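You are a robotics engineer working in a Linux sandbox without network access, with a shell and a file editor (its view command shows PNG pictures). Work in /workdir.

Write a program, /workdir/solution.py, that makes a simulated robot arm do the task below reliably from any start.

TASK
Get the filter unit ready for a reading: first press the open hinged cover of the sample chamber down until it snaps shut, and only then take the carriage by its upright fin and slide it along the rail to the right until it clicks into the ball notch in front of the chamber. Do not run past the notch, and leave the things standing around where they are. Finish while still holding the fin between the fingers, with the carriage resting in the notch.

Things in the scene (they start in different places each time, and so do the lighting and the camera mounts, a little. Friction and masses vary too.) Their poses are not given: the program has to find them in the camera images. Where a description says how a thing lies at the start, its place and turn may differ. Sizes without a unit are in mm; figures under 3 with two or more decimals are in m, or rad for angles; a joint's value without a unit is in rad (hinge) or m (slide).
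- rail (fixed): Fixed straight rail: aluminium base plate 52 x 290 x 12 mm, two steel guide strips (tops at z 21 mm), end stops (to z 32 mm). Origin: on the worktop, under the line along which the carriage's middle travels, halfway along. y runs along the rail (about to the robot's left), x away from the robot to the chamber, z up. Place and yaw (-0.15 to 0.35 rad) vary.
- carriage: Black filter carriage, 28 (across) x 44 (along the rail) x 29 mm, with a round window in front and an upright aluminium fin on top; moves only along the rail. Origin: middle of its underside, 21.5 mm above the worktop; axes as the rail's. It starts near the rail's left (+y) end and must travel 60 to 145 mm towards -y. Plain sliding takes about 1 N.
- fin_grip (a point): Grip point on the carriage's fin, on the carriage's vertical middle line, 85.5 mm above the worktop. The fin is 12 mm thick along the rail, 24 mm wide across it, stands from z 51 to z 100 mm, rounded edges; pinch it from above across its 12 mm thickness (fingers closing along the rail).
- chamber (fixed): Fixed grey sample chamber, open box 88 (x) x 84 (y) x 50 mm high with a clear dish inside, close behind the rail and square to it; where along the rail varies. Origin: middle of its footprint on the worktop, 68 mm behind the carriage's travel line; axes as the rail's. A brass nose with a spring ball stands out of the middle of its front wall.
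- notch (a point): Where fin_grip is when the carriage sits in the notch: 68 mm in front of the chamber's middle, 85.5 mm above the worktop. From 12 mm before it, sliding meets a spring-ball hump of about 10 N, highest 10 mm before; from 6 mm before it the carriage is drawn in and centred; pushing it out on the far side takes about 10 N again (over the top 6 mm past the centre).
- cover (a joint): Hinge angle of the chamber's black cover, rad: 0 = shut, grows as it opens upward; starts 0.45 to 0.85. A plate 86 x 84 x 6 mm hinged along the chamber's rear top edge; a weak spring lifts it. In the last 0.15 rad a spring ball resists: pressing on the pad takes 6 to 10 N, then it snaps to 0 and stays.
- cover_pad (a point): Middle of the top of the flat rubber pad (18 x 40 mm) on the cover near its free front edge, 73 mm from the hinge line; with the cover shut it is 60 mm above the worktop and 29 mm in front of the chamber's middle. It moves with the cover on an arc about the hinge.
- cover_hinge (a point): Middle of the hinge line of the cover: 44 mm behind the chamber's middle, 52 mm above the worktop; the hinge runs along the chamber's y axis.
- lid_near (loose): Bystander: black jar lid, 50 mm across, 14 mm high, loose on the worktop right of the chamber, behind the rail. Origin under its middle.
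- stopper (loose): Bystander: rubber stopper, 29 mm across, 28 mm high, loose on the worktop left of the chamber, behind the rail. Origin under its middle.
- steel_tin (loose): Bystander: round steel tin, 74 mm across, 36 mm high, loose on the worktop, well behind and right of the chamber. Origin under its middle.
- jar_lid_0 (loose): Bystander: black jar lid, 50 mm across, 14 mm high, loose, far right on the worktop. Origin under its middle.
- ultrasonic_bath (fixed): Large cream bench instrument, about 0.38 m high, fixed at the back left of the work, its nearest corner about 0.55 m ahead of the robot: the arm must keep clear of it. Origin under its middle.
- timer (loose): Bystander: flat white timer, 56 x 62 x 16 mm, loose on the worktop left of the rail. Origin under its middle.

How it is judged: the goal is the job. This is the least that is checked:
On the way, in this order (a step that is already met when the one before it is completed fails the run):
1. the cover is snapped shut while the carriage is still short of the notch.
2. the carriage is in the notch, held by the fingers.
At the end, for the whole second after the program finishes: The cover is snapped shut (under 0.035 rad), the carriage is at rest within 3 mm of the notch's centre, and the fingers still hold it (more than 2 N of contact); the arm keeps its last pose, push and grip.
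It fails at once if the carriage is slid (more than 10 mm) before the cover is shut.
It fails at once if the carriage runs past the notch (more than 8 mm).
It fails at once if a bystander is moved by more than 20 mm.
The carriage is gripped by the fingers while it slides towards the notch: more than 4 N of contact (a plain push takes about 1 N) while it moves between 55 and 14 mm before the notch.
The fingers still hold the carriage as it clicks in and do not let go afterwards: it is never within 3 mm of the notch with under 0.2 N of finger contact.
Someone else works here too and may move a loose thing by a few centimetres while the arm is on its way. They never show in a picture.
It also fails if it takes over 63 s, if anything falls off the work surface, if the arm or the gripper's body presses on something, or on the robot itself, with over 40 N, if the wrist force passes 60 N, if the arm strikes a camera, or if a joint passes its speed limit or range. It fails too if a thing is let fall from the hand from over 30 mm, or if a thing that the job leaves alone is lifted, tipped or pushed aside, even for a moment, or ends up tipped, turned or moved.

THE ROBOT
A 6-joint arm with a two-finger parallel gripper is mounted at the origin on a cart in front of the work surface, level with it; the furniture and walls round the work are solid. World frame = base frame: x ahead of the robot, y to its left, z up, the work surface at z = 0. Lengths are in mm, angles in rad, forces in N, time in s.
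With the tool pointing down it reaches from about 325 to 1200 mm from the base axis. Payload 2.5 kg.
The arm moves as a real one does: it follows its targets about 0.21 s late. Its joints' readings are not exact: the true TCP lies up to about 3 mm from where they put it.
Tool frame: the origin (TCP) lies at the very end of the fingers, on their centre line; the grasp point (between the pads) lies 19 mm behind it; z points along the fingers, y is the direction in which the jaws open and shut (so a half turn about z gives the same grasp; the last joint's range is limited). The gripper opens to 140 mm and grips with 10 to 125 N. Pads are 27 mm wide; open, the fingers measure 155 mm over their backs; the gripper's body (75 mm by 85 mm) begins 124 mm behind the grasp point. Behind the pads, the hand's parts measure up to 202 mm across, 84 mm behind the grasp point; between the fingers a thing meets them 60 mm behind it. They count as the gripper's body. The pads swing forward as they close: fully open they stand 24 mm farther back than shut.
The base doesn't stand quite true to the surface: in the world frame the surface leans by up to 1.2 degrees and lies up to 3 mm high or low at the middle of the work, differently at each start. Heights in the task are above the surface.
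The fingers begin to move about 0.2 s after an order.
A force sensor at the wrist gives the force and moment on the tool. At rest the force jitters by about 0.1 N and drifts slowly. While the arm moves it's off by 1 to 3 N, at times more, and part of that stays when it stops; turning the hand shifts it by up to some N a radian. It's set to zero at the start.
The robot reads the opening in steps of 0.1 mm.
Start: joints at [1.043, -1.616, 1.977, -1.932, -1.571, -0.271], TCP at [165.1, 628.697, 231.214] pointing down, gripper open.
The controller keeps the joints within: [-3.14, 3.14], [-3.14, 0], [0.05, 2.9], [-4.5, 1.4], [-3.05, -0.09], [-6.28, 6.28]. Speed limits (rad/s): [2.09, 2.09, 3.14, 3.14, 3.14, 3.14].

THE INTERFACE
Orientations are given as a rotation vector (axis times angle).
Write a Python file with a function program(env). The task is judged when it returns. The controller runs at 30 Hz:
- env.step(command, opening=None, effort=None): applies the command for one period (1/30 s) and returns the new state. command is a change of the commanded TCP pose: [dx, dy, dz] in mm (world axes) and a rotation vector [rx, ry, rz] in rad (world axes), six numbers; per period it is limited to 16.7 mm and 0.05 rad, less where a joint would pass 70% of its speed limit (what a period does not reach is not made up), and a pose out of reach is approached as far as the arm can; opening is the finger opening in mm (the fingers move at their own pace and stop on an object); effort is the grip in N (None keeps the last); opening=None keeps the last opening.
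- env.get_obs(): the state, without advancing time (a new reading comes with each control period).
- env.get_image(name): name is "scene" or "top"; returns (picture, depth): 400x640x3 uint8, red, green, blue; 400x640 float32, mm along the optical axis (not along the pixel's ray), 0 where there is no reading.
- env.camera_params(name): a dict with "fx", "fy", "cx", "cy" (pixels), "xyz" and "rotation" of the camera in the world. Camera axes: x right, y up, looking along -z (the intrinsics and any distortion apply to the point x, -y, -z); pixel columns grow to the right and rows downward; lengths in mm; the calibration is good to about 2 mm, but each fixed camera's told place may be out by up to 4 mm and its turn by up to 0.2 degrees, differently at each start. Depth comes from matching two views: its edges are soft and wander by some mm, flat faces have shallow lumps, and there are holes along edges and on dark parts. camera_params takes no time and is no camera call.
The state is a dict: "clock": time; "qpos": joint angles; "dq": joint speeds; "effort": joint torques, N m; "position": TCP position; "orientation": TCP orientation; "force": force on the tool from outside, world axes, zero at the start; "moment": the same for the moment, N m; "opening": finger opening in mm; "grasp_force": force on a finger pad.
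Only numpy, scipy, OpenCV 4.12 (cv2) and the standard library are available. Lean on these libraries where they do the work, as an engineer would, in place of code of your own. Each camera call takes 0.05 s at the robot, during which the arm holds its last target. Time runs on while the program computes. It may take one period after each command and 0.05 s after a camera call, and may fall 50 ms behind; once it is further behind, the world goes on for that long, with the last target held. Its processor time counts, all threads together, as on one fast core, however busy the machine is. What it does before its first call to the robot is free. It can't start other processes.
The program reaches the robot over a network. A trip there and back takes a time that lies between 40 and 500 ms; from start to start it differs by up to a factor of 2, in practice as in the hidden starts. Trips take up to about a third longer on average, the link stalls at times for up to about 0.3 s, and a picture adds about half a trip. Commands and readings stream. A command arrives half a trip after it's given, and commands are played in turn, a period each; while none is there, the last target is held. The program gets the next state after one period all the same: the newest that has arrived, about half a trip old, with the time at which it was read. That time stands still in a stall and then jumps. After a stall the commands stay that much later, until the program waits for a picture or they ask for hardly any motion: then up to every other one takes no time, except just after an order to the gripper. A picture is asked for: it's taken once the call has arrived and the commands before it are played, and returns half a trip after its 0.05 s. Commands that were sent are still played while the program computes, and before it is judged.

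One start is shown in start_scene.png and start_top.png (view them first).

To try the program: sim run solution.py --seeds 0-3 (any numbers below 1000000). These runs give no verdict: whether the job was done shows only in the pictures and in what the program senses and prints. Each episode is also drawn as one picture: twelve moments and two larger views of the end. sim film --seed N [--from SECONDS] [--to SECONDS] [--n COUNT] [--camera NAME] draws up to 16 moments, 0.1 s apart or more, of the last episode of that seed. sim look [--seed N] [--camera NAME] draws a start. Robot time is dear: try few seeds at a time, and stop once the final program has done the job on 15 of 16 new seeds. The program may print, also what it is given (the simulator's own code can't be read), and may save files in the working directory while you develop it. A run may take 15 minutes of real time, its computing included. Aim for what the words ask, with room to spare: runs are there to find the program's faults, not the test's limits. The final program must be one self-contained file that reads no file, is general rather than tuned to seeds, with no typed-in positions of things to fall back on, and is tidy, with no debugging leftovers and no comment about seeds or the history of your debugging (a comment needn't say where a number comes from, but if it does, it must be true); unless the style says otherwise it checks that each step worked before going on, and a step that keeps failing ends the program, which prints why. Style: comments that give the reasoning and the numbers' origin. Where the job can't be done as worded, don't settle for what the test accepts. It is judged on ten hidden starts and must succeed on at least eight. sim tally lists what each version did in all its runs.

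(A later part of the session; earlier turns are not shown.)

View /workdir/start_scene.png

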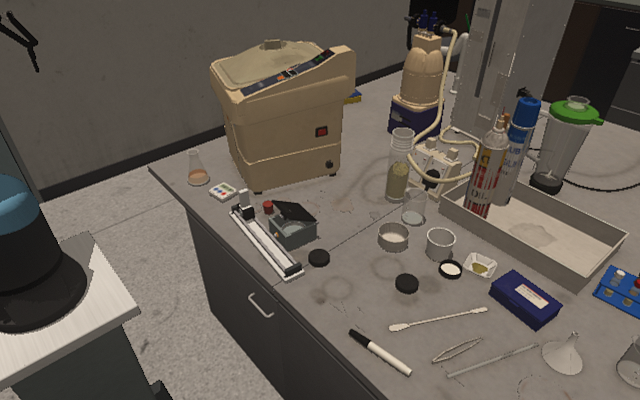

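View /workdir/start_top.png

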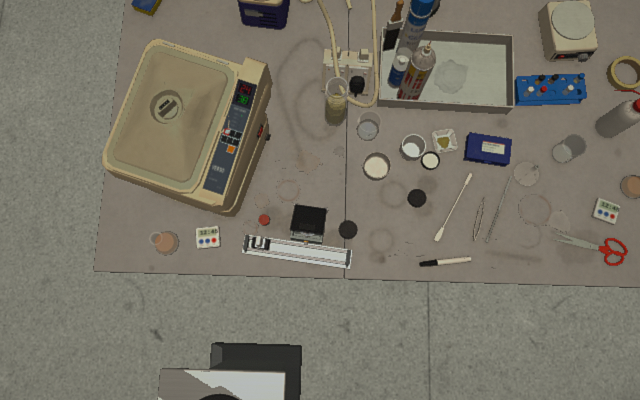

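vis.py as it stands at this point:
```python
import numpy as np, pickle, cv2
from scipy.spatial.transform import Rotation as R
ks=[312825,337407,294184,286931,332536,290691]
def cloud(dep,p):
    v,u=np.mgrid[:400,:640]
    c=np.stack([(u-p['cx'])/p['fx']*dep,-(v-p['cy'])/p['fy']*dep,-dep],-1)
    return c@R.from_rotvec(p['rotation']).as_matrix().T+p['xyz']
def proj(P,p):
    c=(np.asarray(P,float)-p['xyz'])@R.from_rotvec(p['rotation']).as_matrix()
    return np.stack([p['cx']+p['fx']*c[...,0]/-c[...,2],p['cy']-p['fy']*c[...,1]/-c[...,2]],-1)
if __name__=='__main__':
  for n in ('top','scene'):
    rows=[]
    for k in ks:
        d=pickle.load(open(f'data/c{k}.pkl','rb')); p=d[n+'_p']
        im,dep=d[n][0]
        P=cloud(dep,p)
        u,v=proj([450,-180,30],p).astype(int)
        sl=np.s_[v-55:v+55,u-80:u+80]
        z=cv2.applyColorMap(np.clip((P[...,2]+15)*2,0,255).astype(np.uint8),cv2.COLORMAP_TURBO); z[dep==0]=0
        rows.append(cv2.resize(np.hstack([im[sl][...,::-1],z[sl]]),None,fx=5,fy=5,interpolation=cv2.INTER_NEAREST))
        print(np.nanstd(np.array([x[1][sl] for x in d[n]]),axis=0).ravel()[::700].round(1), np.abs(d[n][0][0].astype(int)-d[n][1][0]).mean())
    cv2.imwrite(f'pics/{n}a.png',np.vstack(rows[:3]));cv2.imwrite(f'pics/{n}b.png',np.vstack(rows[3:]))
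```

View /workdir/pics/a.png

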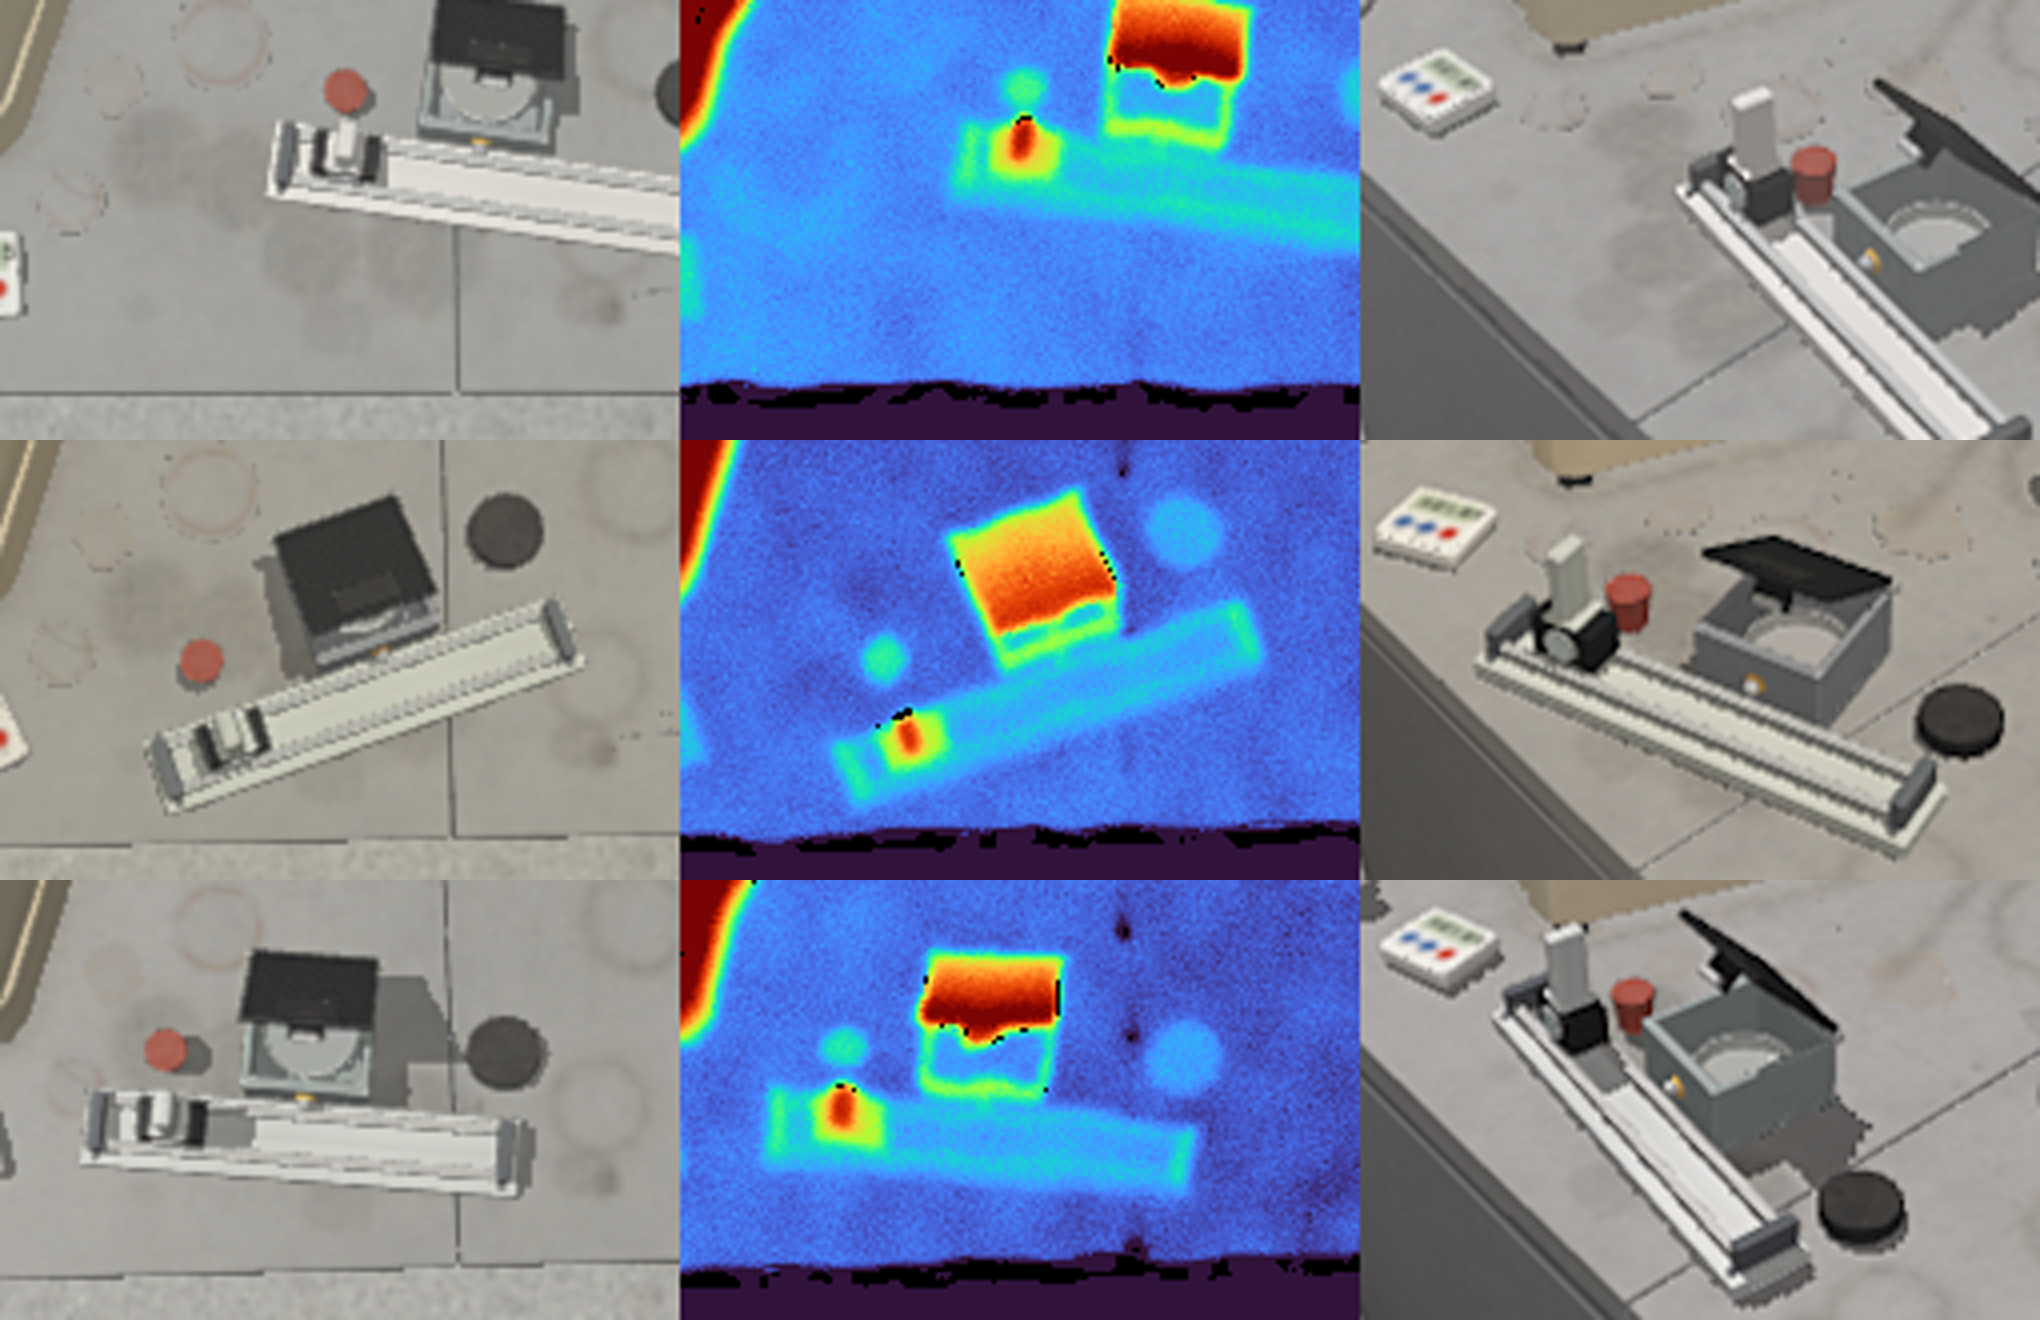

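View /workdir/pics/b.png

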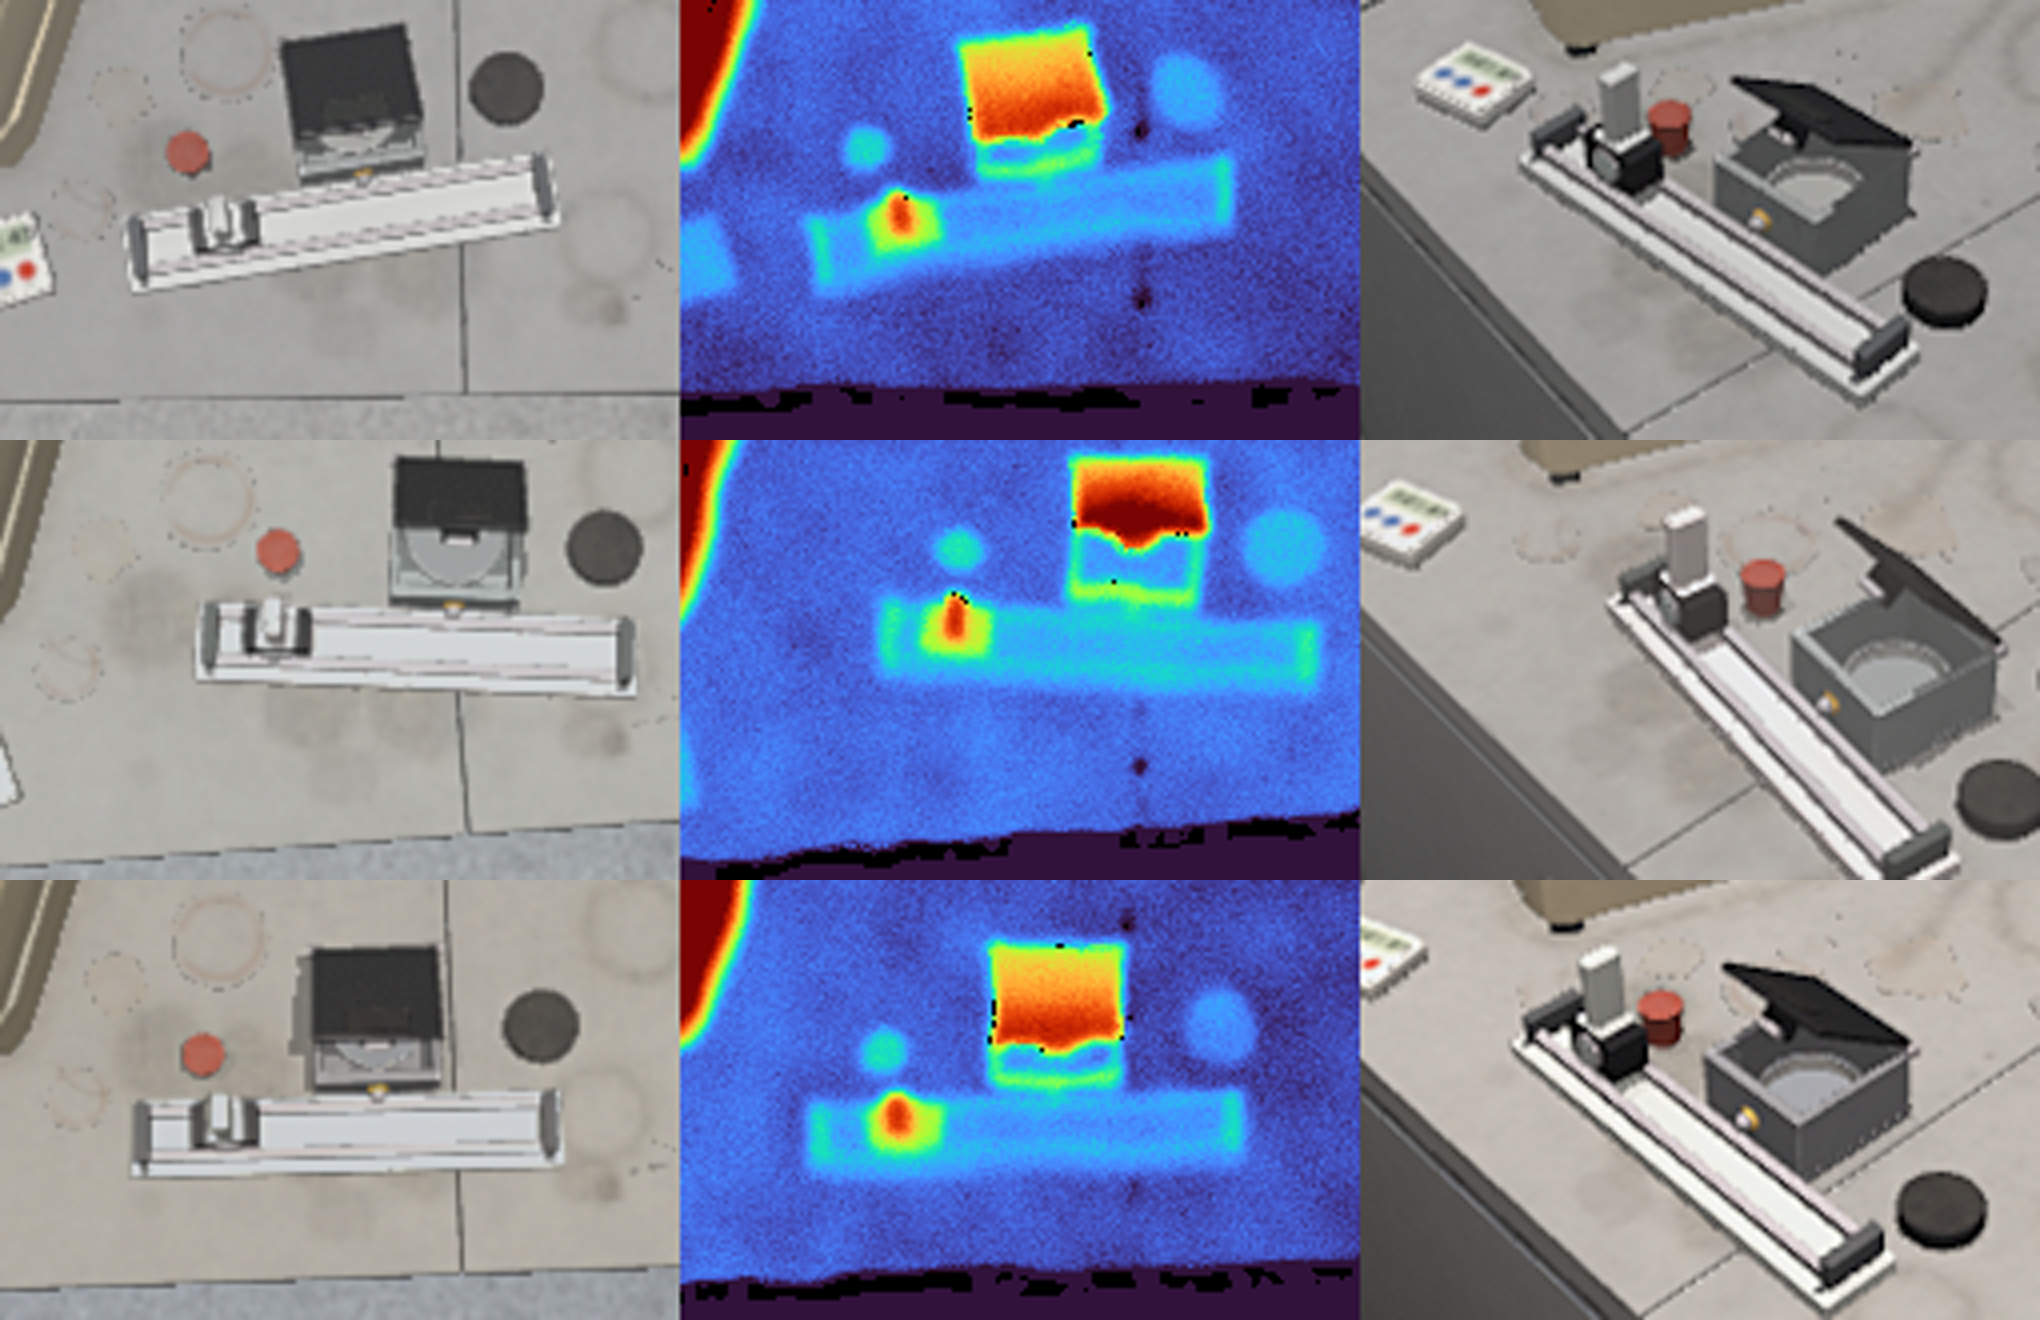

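```bash
cd /workdir; cat > per.py <<'E'
import numpy as np, cv2
from scipy.spatial.transform import Rotation
from scipy import ndimage

class Failed(Exception):
    pass

class Frame:
    def __init__(self, origin, axes):
        self.origin, self.axes = np.asarray(origin, float), axes
    def to_world(self, p):
        return np.asarray(p, float) @ self.axes.T + self.origin
    def from_world(self, p):
        return (np.asarray(p, float) - self.origin) @ self.axes
    def moved(self, x, y, yaw):
        return Frame(self.to_world([x, y, 0]), self.axes @ Rotation.from_rotvec([0, 0, yaw]).as_matrix())

class View:
    def __init__(self, shots, cam):
        self.cam=cam
        self.frame = Frame(cam["xyz"], Rotation.from_rotvec(cam["rotation"]).as_matrix())
        self.rgb=np.mean([s[0] for s in shots], axis=0, dtype=np.float32)
        self.grey = self.rgb.mean(axis=2)
        depths = np.array([s[1] for s in shots])
        hits = (depths > 0).sum(axis=0)
        v, u = np.nonzero(hits)
        d = depths.sum(axis=0)[v, u] / hits[v, u]
        self.points = self.frame.to_world(np.column_stack([(u - cam["cx"]) / cam["fx"] * d, (cam["cy"] - v) / cam["fy"] * d, -d]))
    def brightness(self, world, img=None):
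        c = self.frame.from_world(world)
        u = self.cam["cx"] - self.cam["fx"] * c[..., 0] / c[..., 2]
        v = self.cam["cy"] + self.cam["fy"] * c[..., 1] / c[..., 2]
        return ndimage.map_coordinates(self.grey if img is None else img, [v, u], order=1, mode="nearest")

def fit_worktop(points):
    p = points[np.abs(points[:, 2]) < 30][::5]
    A = np.column_stack([p[:, :2], np.ones(len(p))])
    keep = np.ones(len(p), bool)
    for band in (15, 8, 5, 4, 4):
        coef = np.linalg.lstsq(A[keep], p[keep, 2], rcond=None)[0]
        keep = np.abs(A @ coef - p[:, 2]) < band
    normal = np.array([-coef[0], -coef[1], 1.0])
    return Frame([0, 0, coef[2]], Rotation.align_vectors([normal], [[0, 0, 1]])[0].as_matrix())

def grid(xs, ys, z):
    x, y = np.meshgrid(xs, ys, indexing="ij")
    return np.stack([x, y, np.broadcast_to(z, x.shape)], axis=-1)

def locate_rail(view):
    reach = np.hypot(*view.points[:, :2].T)
    points = view.points[(reach > 325) & (reach < 1200) & (view.points[:,0]>0)]
    top = fit_worktop(points)
    p = top.from_world(points)
    p=p[p[:,2]>-30]
    cell = 4.0
    edges = [np.arange(p[:, i].min(), p[:, i].max(), cell) for i in (0, 1)]
    count = np.histogram2d(p[:, 0], p[:, 1], edges)[0]
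    low = np.histogram2d(p[:, 0], p[:, 1], edges, weights=(p[:, 2] > 7) & (p[:, 2] < 36))[0]
    low = (low / np.maximum(count, 1)).astype(np.float32)
    k = grid(np.arange(-22, 23) * cell, np.arange(-44, 45) * cell, 0)
    best = (-1,)
    for yaw in np.arange(-0.25, 0.46, 0.025):
        x, y, _ = np.abs(k @ Rotation.from_rotvec([0, 0, yaw]).as_matrix()).transpose(2, 0, 1)
        plate = (x < 26) & (y < 145)
        rim = (x < 42) & (y < 161) & ~plate
        score = cv2.filter2D(low, -1, plate / plate.sum() - rim / rim.sum(), borderType=cv2.BORDER_CONSTANT)
        i, j = np.unravel_index(score.argmax(), score.shape)
        best = max(best, (score[i, j], edges[0][i] + cell / 2, edges[1][j] + cell / 2, yaw))
    print(np.round(best,3), top.axes[:,2].round(4))
    rail = top.moved(*best[1:])
    return rail

def refine(view, rail):
    for span in (10,4):
        xs, ys = np.arange(-span, span+.1, 0.25), np.arange(-130, 131, 2.0)
        strip = view.brightness(rail.to_world(grid(xs - 26, ys, 12)))
        step=ndimage.gaussian_filter(strip, (4,2), order=(1,0), mode="nearest")
        edge = xs[step.argmax(axis=0)]
        from scipy.stats import theilslopes
        s,o=theilslopes(edge,ys,method='joint')[:2]
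        keep=np.abs(edge-s*ys-o)<1.5
        s,o=np.polyfit(ys[keep],edge[keep],1)
        print('  edge',round(s,4),round(o,2),keep.mean().round(2), np.std((edge-s*ys-o)[keep]).round(2))
        rail=rail.moved(o,0,-np.arctan(s))
    return rail
E
cat > t.py <<'E'
from per import *
import pickle,time
from vis import ks
rows=[]
for k in ks:
    d=pickle.load(open(f'data/c{k}.pkl','rb'))
    t=time.process_time()
    v=View(d['top'],d['top_p']); rail=refine(v,locate_rail(v)); print(time.process_time()-t, rail.origin, np.arctan2(rail.axes[1,0],rail.axes[0,0]))
    s=View(d['scene'],d['scene_p'])
    row=[]
    for w in (v,s):
        p=rail.from_world(w.points)
        tb=p[(abs(p[:,0])<120)&(abs(p[:,1])<200)&(abs(p[:,2])<10)]
        fin=p[(abs(p[:,0])<20)&(abs(p[:,1])<145)&(p[:,2]>72)&(p[:,2]<110)]
        cov=p[(p[:,0]>30)&(p[:,0]<112)&(abs(p[:,1])<110)&(p[:,2]>56)&(p[:,2]<135)]
        print('  table',np.median(tb[:,2]).round(1),'fin',len(fin),np.median(fin,0).round(1),'cover',len(cov),np.percentile(cov[:,1],[3,97]).round(1),np.percentile(cov[:,1],[3,97]).mean().round(1), np.median(np.arctan2(cov[:,2]-52,112-cov[:,0])).round(2))
        im=np.zeros((300,400,3),np.uint8); q=p[(abs(p[:,1])<60+100)&(p[:,0]>-50)&(p[:,0]<140)&(p[:,2]>-15)&(p[:,2]<130)]
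        im[(270-q[:,2]*2).astype(int).clip(0,299),((q[:,0]+50)*2).astype(int)]=255; row.append(im)
    for z in (50,100):
        g=rail.to_world(grid(np.arange(120,-30,-.5),np.arange(150,-100,-.5),z))
        row.append(np.stack([v.brightness(g,v.rgb[...,c]) for c in (2,1,0)],-1).astype(np.uint8))
    rows.append(np.hstack(row))
cv2.imwrite('pics/a.png',np.vstack(rows))
E
OMP_NUM_THREADS=1 python3 t.py
```

View /workdir/pics/a.png

```text
[ 7.49000e-01  5.25346e+02 -3.26845e+02 -1.50000e-01] [ 3.000e-04 -1.100e-02  9.999e-01]
  edge -0.006 -1.02 1.0 0.23
  edge 0.0001 0.0 1.0 0.24
0.48516701800000006 [ 524.34133265 -326.67219512    5.82607678] -0.14411301397859821
  table -0.1 fin 53 [ 4.4 98.7 86. ] cover 604 [-27.6  49.3] 10.9 0.94
  table -2.3 fin 87 [-2.  91.9 85.3] cover 313 [-26.7  65.4] 19.3 0.81
[ 7.75000e-01  4.75104e+02 -2.47721e+02  3.25000e-01] [ 1.740e-02 -6.000e-04  9.998e-01]
  edge 0.0014 1.92 1.0 0.13
  edge 0.0 0.01 1.0 0.13
0.12991669999999989 [ 476.85507489 -247.10321147    1.46804134] 0.32367571945893203
  table 0.0 fin 39 [-0.2 92.2 84.5] cover 823 [-55.4  20.9] -17.3 0.64
  table -2.1 fin 82 [ 3.  80.9 84.4] cover 412 [-60.7  22.5] -19.1 0.62
[ 7.13000e-01  4.75239e+02 -1.97616e+02 -1.00000e-01] [-0.0056 -0.0146  0.9999]
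  edge 0.005 3.68 1.0 0.48
  edge 0.0 -0.01 1.0 0.48
0.11378813899999995 [ 4.78891230e+02 -1.97980780e+02  4.32345517e-01] -0.10508674794845732
  table -0.2 fin 62 [ 3.5 81.9 87.4] cover 567 [-43.4  35.3] -4.1 0.98
  table -2.4 fin 78 [-3.  81.1 83.5] cover 239 [-35.8  67.2] 15.7 0.82
[ 6.95000e-01  5.06158e+02 -2.26072e+02  1.25000e-01] [-0.0185 -0.0029  0.9998]
  edge -0.0174 -0.36 1.0 0.23
  edge -0.0001 0.02 1.0 0.21
0.1184199410000002 [ 505.74814041 -226.12584047   -4.2965874 ] 0.14247001983568153
  table 0.5 fin 59 [ 2.7 72.5 86.2] cover 724 [-60.3  16.2] -22.0 0.69
  table -3.2 fin 77 [ 0.9 74.8 85.5] cover 376 [-53.9  36. ] -9.0 0.64
[ 7.18000e-01  5.09265e+02 -2.78148e+02 -1.25000e-01] [0.0136 0.0041 0.9999]
  edge -0.0113 -1.09 1.0 0.53
  edge -0.0 0.0 1.0 0.54
0.11497325800000002 [ 508.14809794 -278.02463427    1.34297894] -0.11375219311764513
  table -0.0 fin 51 [ 2.9 88.4 86.7] cover 580 [-61.5  13.2] -24.1 0.98
  table 0.8 fin 102 [ 1.3 87.3 87. ] cover 306 [-60.3  37.4] -11.5 0.93
[   0.718  484.049 -231.62    -0.   ] [ 0.0017 -0.0168  0.9999]
  edge 0.0106 0.23 1.0 0.58
  edge -0.0001 0.01 1.0 0.6
0.11570119900000009 [ 484.28163587 -231.58035767   -2.65939649] -0.010489513468053198
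  table 0.2 fin 62 [ 0.2 80.9 86.7] cover 723 [-59.6  16.5] -21.5 0.73
  table 1.8 fin 110 [ 2.2 74.2 86.6] cover 432 [-60.3  29.2] -15.6 0.74
```

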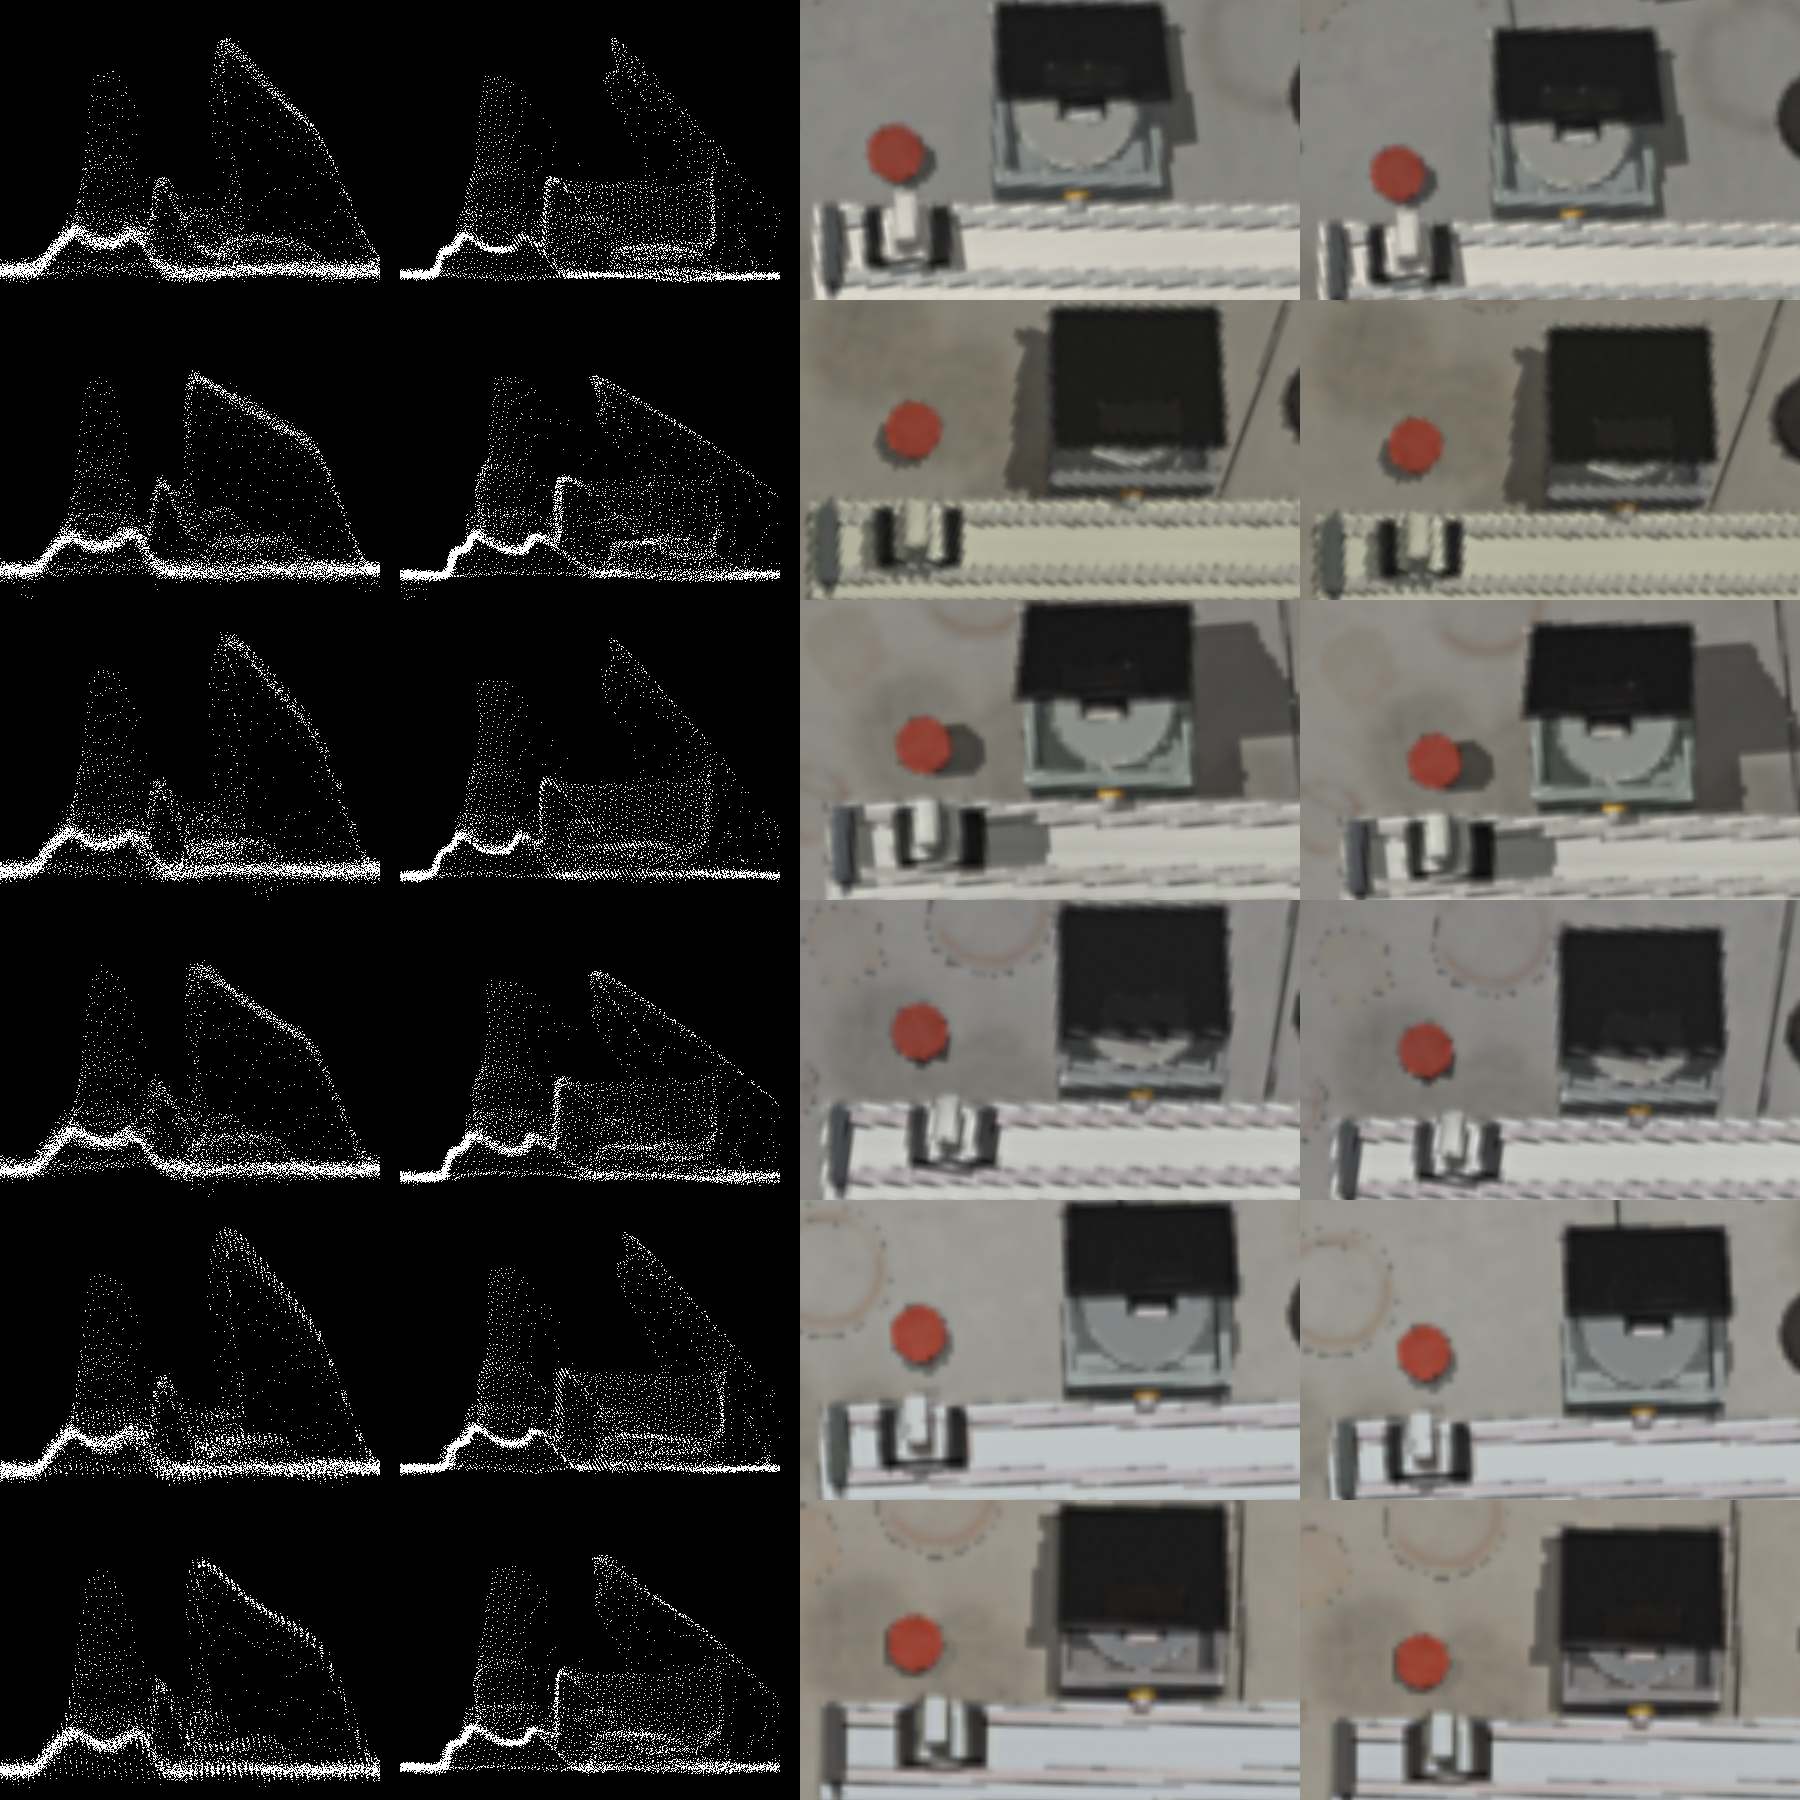

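```bash
cd /workdir; cat > exp.py <<'E'
import sys; 
exec(open('/workdir/per.py').read())
import pickle
DT=1/30
def dark_band(view, rail, xs, z, guess, width):
    ys=np.arange(-8,8.1,.25)+guess
    def step(y):
        f=lambda yy: np.log(view.brightness(rail.to_world(grid(xs,yy,z)))+15).mean(axis=0)
        return f(y+2)-f(y-2)
    s=step(ys+width/2)-step(ys-width/2)
    return ys[s.argmax()], s.max()
def survey(v):
    rail=refine(v,locate_rail(v))
    p=rail.from_world(v.points)
    fin=p[(abs(p[:,0])<20)&(abs(p[:,1])<145)&(p[:,2]>72)&(p[:,2]<110)]
    cov=p[(p[:,0]>30)&(p[:,0]<112)&(abs(p[:,1])<110)&(p[:,2]>56)&(p[:,2]<135)]
    f0=np.median(fin[:,1]); c0=np.percentile(cov[:,1],[3,97]).mean()
    f=dark_band(v,rail,np.arange(-8,9,2.),45,f0,44); c=dark_band(v,rail,np.arange(85,106,2.),70,c0,84)
    print('fin',f0,f,'cover',c0,c)
    return rail.moved(0,c[0],0), f[0]-c[0]
class Arm:
    def __init__(s,env):
        s.env=env; s.obs=env.get_obs(); s.pos=np.array(s.obs['position']); s.rot=Rotation.from_rotvec(s.obs['orientation']); s.log=[]; s.tag=''
    def step(s,pos=None,rot=None,**k):
        pos=s.pos if pos is None else pos; rot=s.rot if rot is None else rot
        s.obs=s.env.step(np.r_[pos-s.pos,(rot*s.rot.inv()).as_rotvec()],**k); s.pos,s.rot=np.array(pos),rot
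        s.log.append(dict(s.obs,cmd=s.pos,tag=s.tag))
    def wait(s,t,**k):
        for i in range(round(t/DT)): s.step(**k); k={}
    def follow(s,path,T,rot=None):
        r0=s.rot; turn=((rot or r0)*r0.inv()).as_rotvec() if rot is not None else np.zeros(3)
        n=int(np.ceil(T/DT))
        for i in range(1,n+1):
            u=(1-np.cos(np.pi*i/n))/2
            s.step(path(u),Rotation.from_rotvec(turn*u)*r0)
    def move(s,p,speed):
        p0=s.pos; s.follow(lambda u:p0+(p-p0)*u,max(.4,np.linalg.norm(p-p0)/speed))
def program(env):
    log={}
    v=View([env.get_image('top') for i in range(4)],env.camera_params('top'))
    U,travel=survey(v); print('travel',travel,U.origin)
    a=Arm(env)
    try: run(env,a,U,travel,log)
    finally: pickle.dump(dict(log,log=a.log,o=U.origin,ax=U.axes,travel=travel),open(f"/workdir/data/e{int(v.cam['xyz'][0]*1000)}.pkl",'wb'))
def tip(U,ang):
    return U.to_world([112-74*np.cos(ang)+8*np.sin(ang)+13.5,0,52+74*np.sin(ang)+8*np.cos(ang)])
def run(env,a,U,travel,log):
    rot=Rotation.from_matrix(U.axes@np.diag([1,-1,-1]))
    a.step(opening=0,effort=40)
    goal=tip(U,.95); goal[2]=440
    p=a.pos.copy(); p[2]=440; a.move(p,200)
    r0,t0,r1,t1=np.hypot(*p[:2]),np.arctan2(p[1],p[0]),np.hypot(*goal[:2]),np.arctan2(goal[1],goal[0])
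    a.follow(lambda u:np.array([(r0+(r1-r0)*u)*np.cos(t0+(t1-t0)*u),(r0+(r1-r0)*u)*np.sin(t0+(t1-t0)*u),440]),3.6,rot)
    a.move(tip(U,.95)+[0,0,15],180); a.wait(.8)
    print('err',a.obs['position']-a.pos,(Rotation.from_rotvec(a.obs['orientation'])*rot.inv()).as_rotvec(),a.obs['force'],a.obs['opening'])
    f0=a.obs['force'].copy(); a.tag='press'
    a.move(tip(U,.95),30)
    a.follow(lambda u:tip(U,.95-u*.65),2)
    ang=.3
    while ang>-.06:
        ang-=4/74*DT; a.step(tip(U,ang))
        if (a.obs['force']-f0)[2]>15: break
    a.wait(.5); a.tag='up'
    a.move(a.pos+[0,0,70],80); a.step(opening=45)
    a.move(U.to_world([0,travel,130]),100); a.wait(.4)
    log['scene']=[env.get_image('scene') for i in range(3)]; log['sp']=env.camera_params('scene');log['top']=[env.get_image('top')]
    a.tag='down'; a.move(U.to_world([0,travel,68]),50); a.wait(.8)
    a.tag='close'; f0=a.obs['force'].copy()
    for w in np.arange(45,5,-.5): a.step(opening=w,effort=25)
    a.wait(1,opening=0)
    a.tag='slide'; y=travel; off=np.zeros(3)
    while y>-1:
        y-=(25 if y>25 else 4)*DT
        f=(a.obs['force']-f0)@U.axes
        if np.linalg.norm(f)>35: print('abort');break
        off+=np.clip((f-np.clip(f,-3,3))*.2,-2,2)*DT*[1,0,1]
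        a.step(U.to_world(off+[0,y,68]))
    a.tag='hold';a.wait(1.5)
E
sim run exp.py --seeds 0-1; ls pics data
```

```text
seed 0: ran (27.51 s, 0.39 s of it while the program computed)
  peaks (forces smoothed over 0.04 s; joint_speed as a share of its limit): {'wrist_N': 51.72, 'joint_speed': 0.35}
  printed:
    [ 7.49000e-01  5.25346e+02 -3.26845e+02 -1.50000e-01] [ 3.000e-04 -1.100e-02  9.999e-01]
      edge -0.006 -1.02 1.0 0.23
      edge 0.0001 0.0 1.0 0.24
    fin 98.69019214623914 (np.float64(95.94019214623914), np.float32(1.5704885)) cover 10.865706225747603 (np.float64(10.365706225747603), np.float32(1.4759021))
    travel 85.57448592049154 [ 525.83012592 -316.4145787     5.93861867]
    err [-6.85899315 15.39780247  0.02277089] [ 5.92212515e-06 -4.75185648e-06  3.40959274e-05] [ 5.12732793 -6.03106233  0.17581017] 0.0
    abort
seed 1: ran (36.59 s, 0.41 s of it while the program computed)
  peaks (forces smoothed over 0.04 s; joint_speed as a share of its limit): {'wrist_N': 27.18, 'joint_speed': 0.36}
  printed:
    [ 7.75000e-01  4.75104e+02 -2.47721e+02  3.25000e-01] [ 1.740e-02 -6.000e-04  9.998e-01]
      edge 0.0014 1.92 1.0 0.13
      edge 0.0 0.01 1.0 0.13
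    fin 92.1951623284597 (np.float64(91.4451623284597), np.float32(1.6612887)) cover -17.29308442715105 (np.float64(-16.04308442715105), np.float32(1.6044886))
    travel 107.48824675561076 [ 481.9560307  -262.3134474     1.37041675]
    err [ 0.00447074 -0.0083538   0.02014447] [3.60594049e-07 5.18420544e-06 5.48480268e-06] [-3.47429994 -0.35627622  0.2640463 ] 0.0
seed 0 drawn, picture: /workdir/pics/film_8_0.png
seed 1 drawn, picture: /workdir/pics/film_8_1.png
2 run
data:
c286931.pkl
c290691.pkl
c294184.pkl
c312825.pkl
c332536.pkl
c337407.pkl
e312825.pkl
e337407.pkl

pics:
a.png
b.png
film_8_0.png
film_8_1.png
scenea.png
sceneb.png
topa.png
topb.png
```

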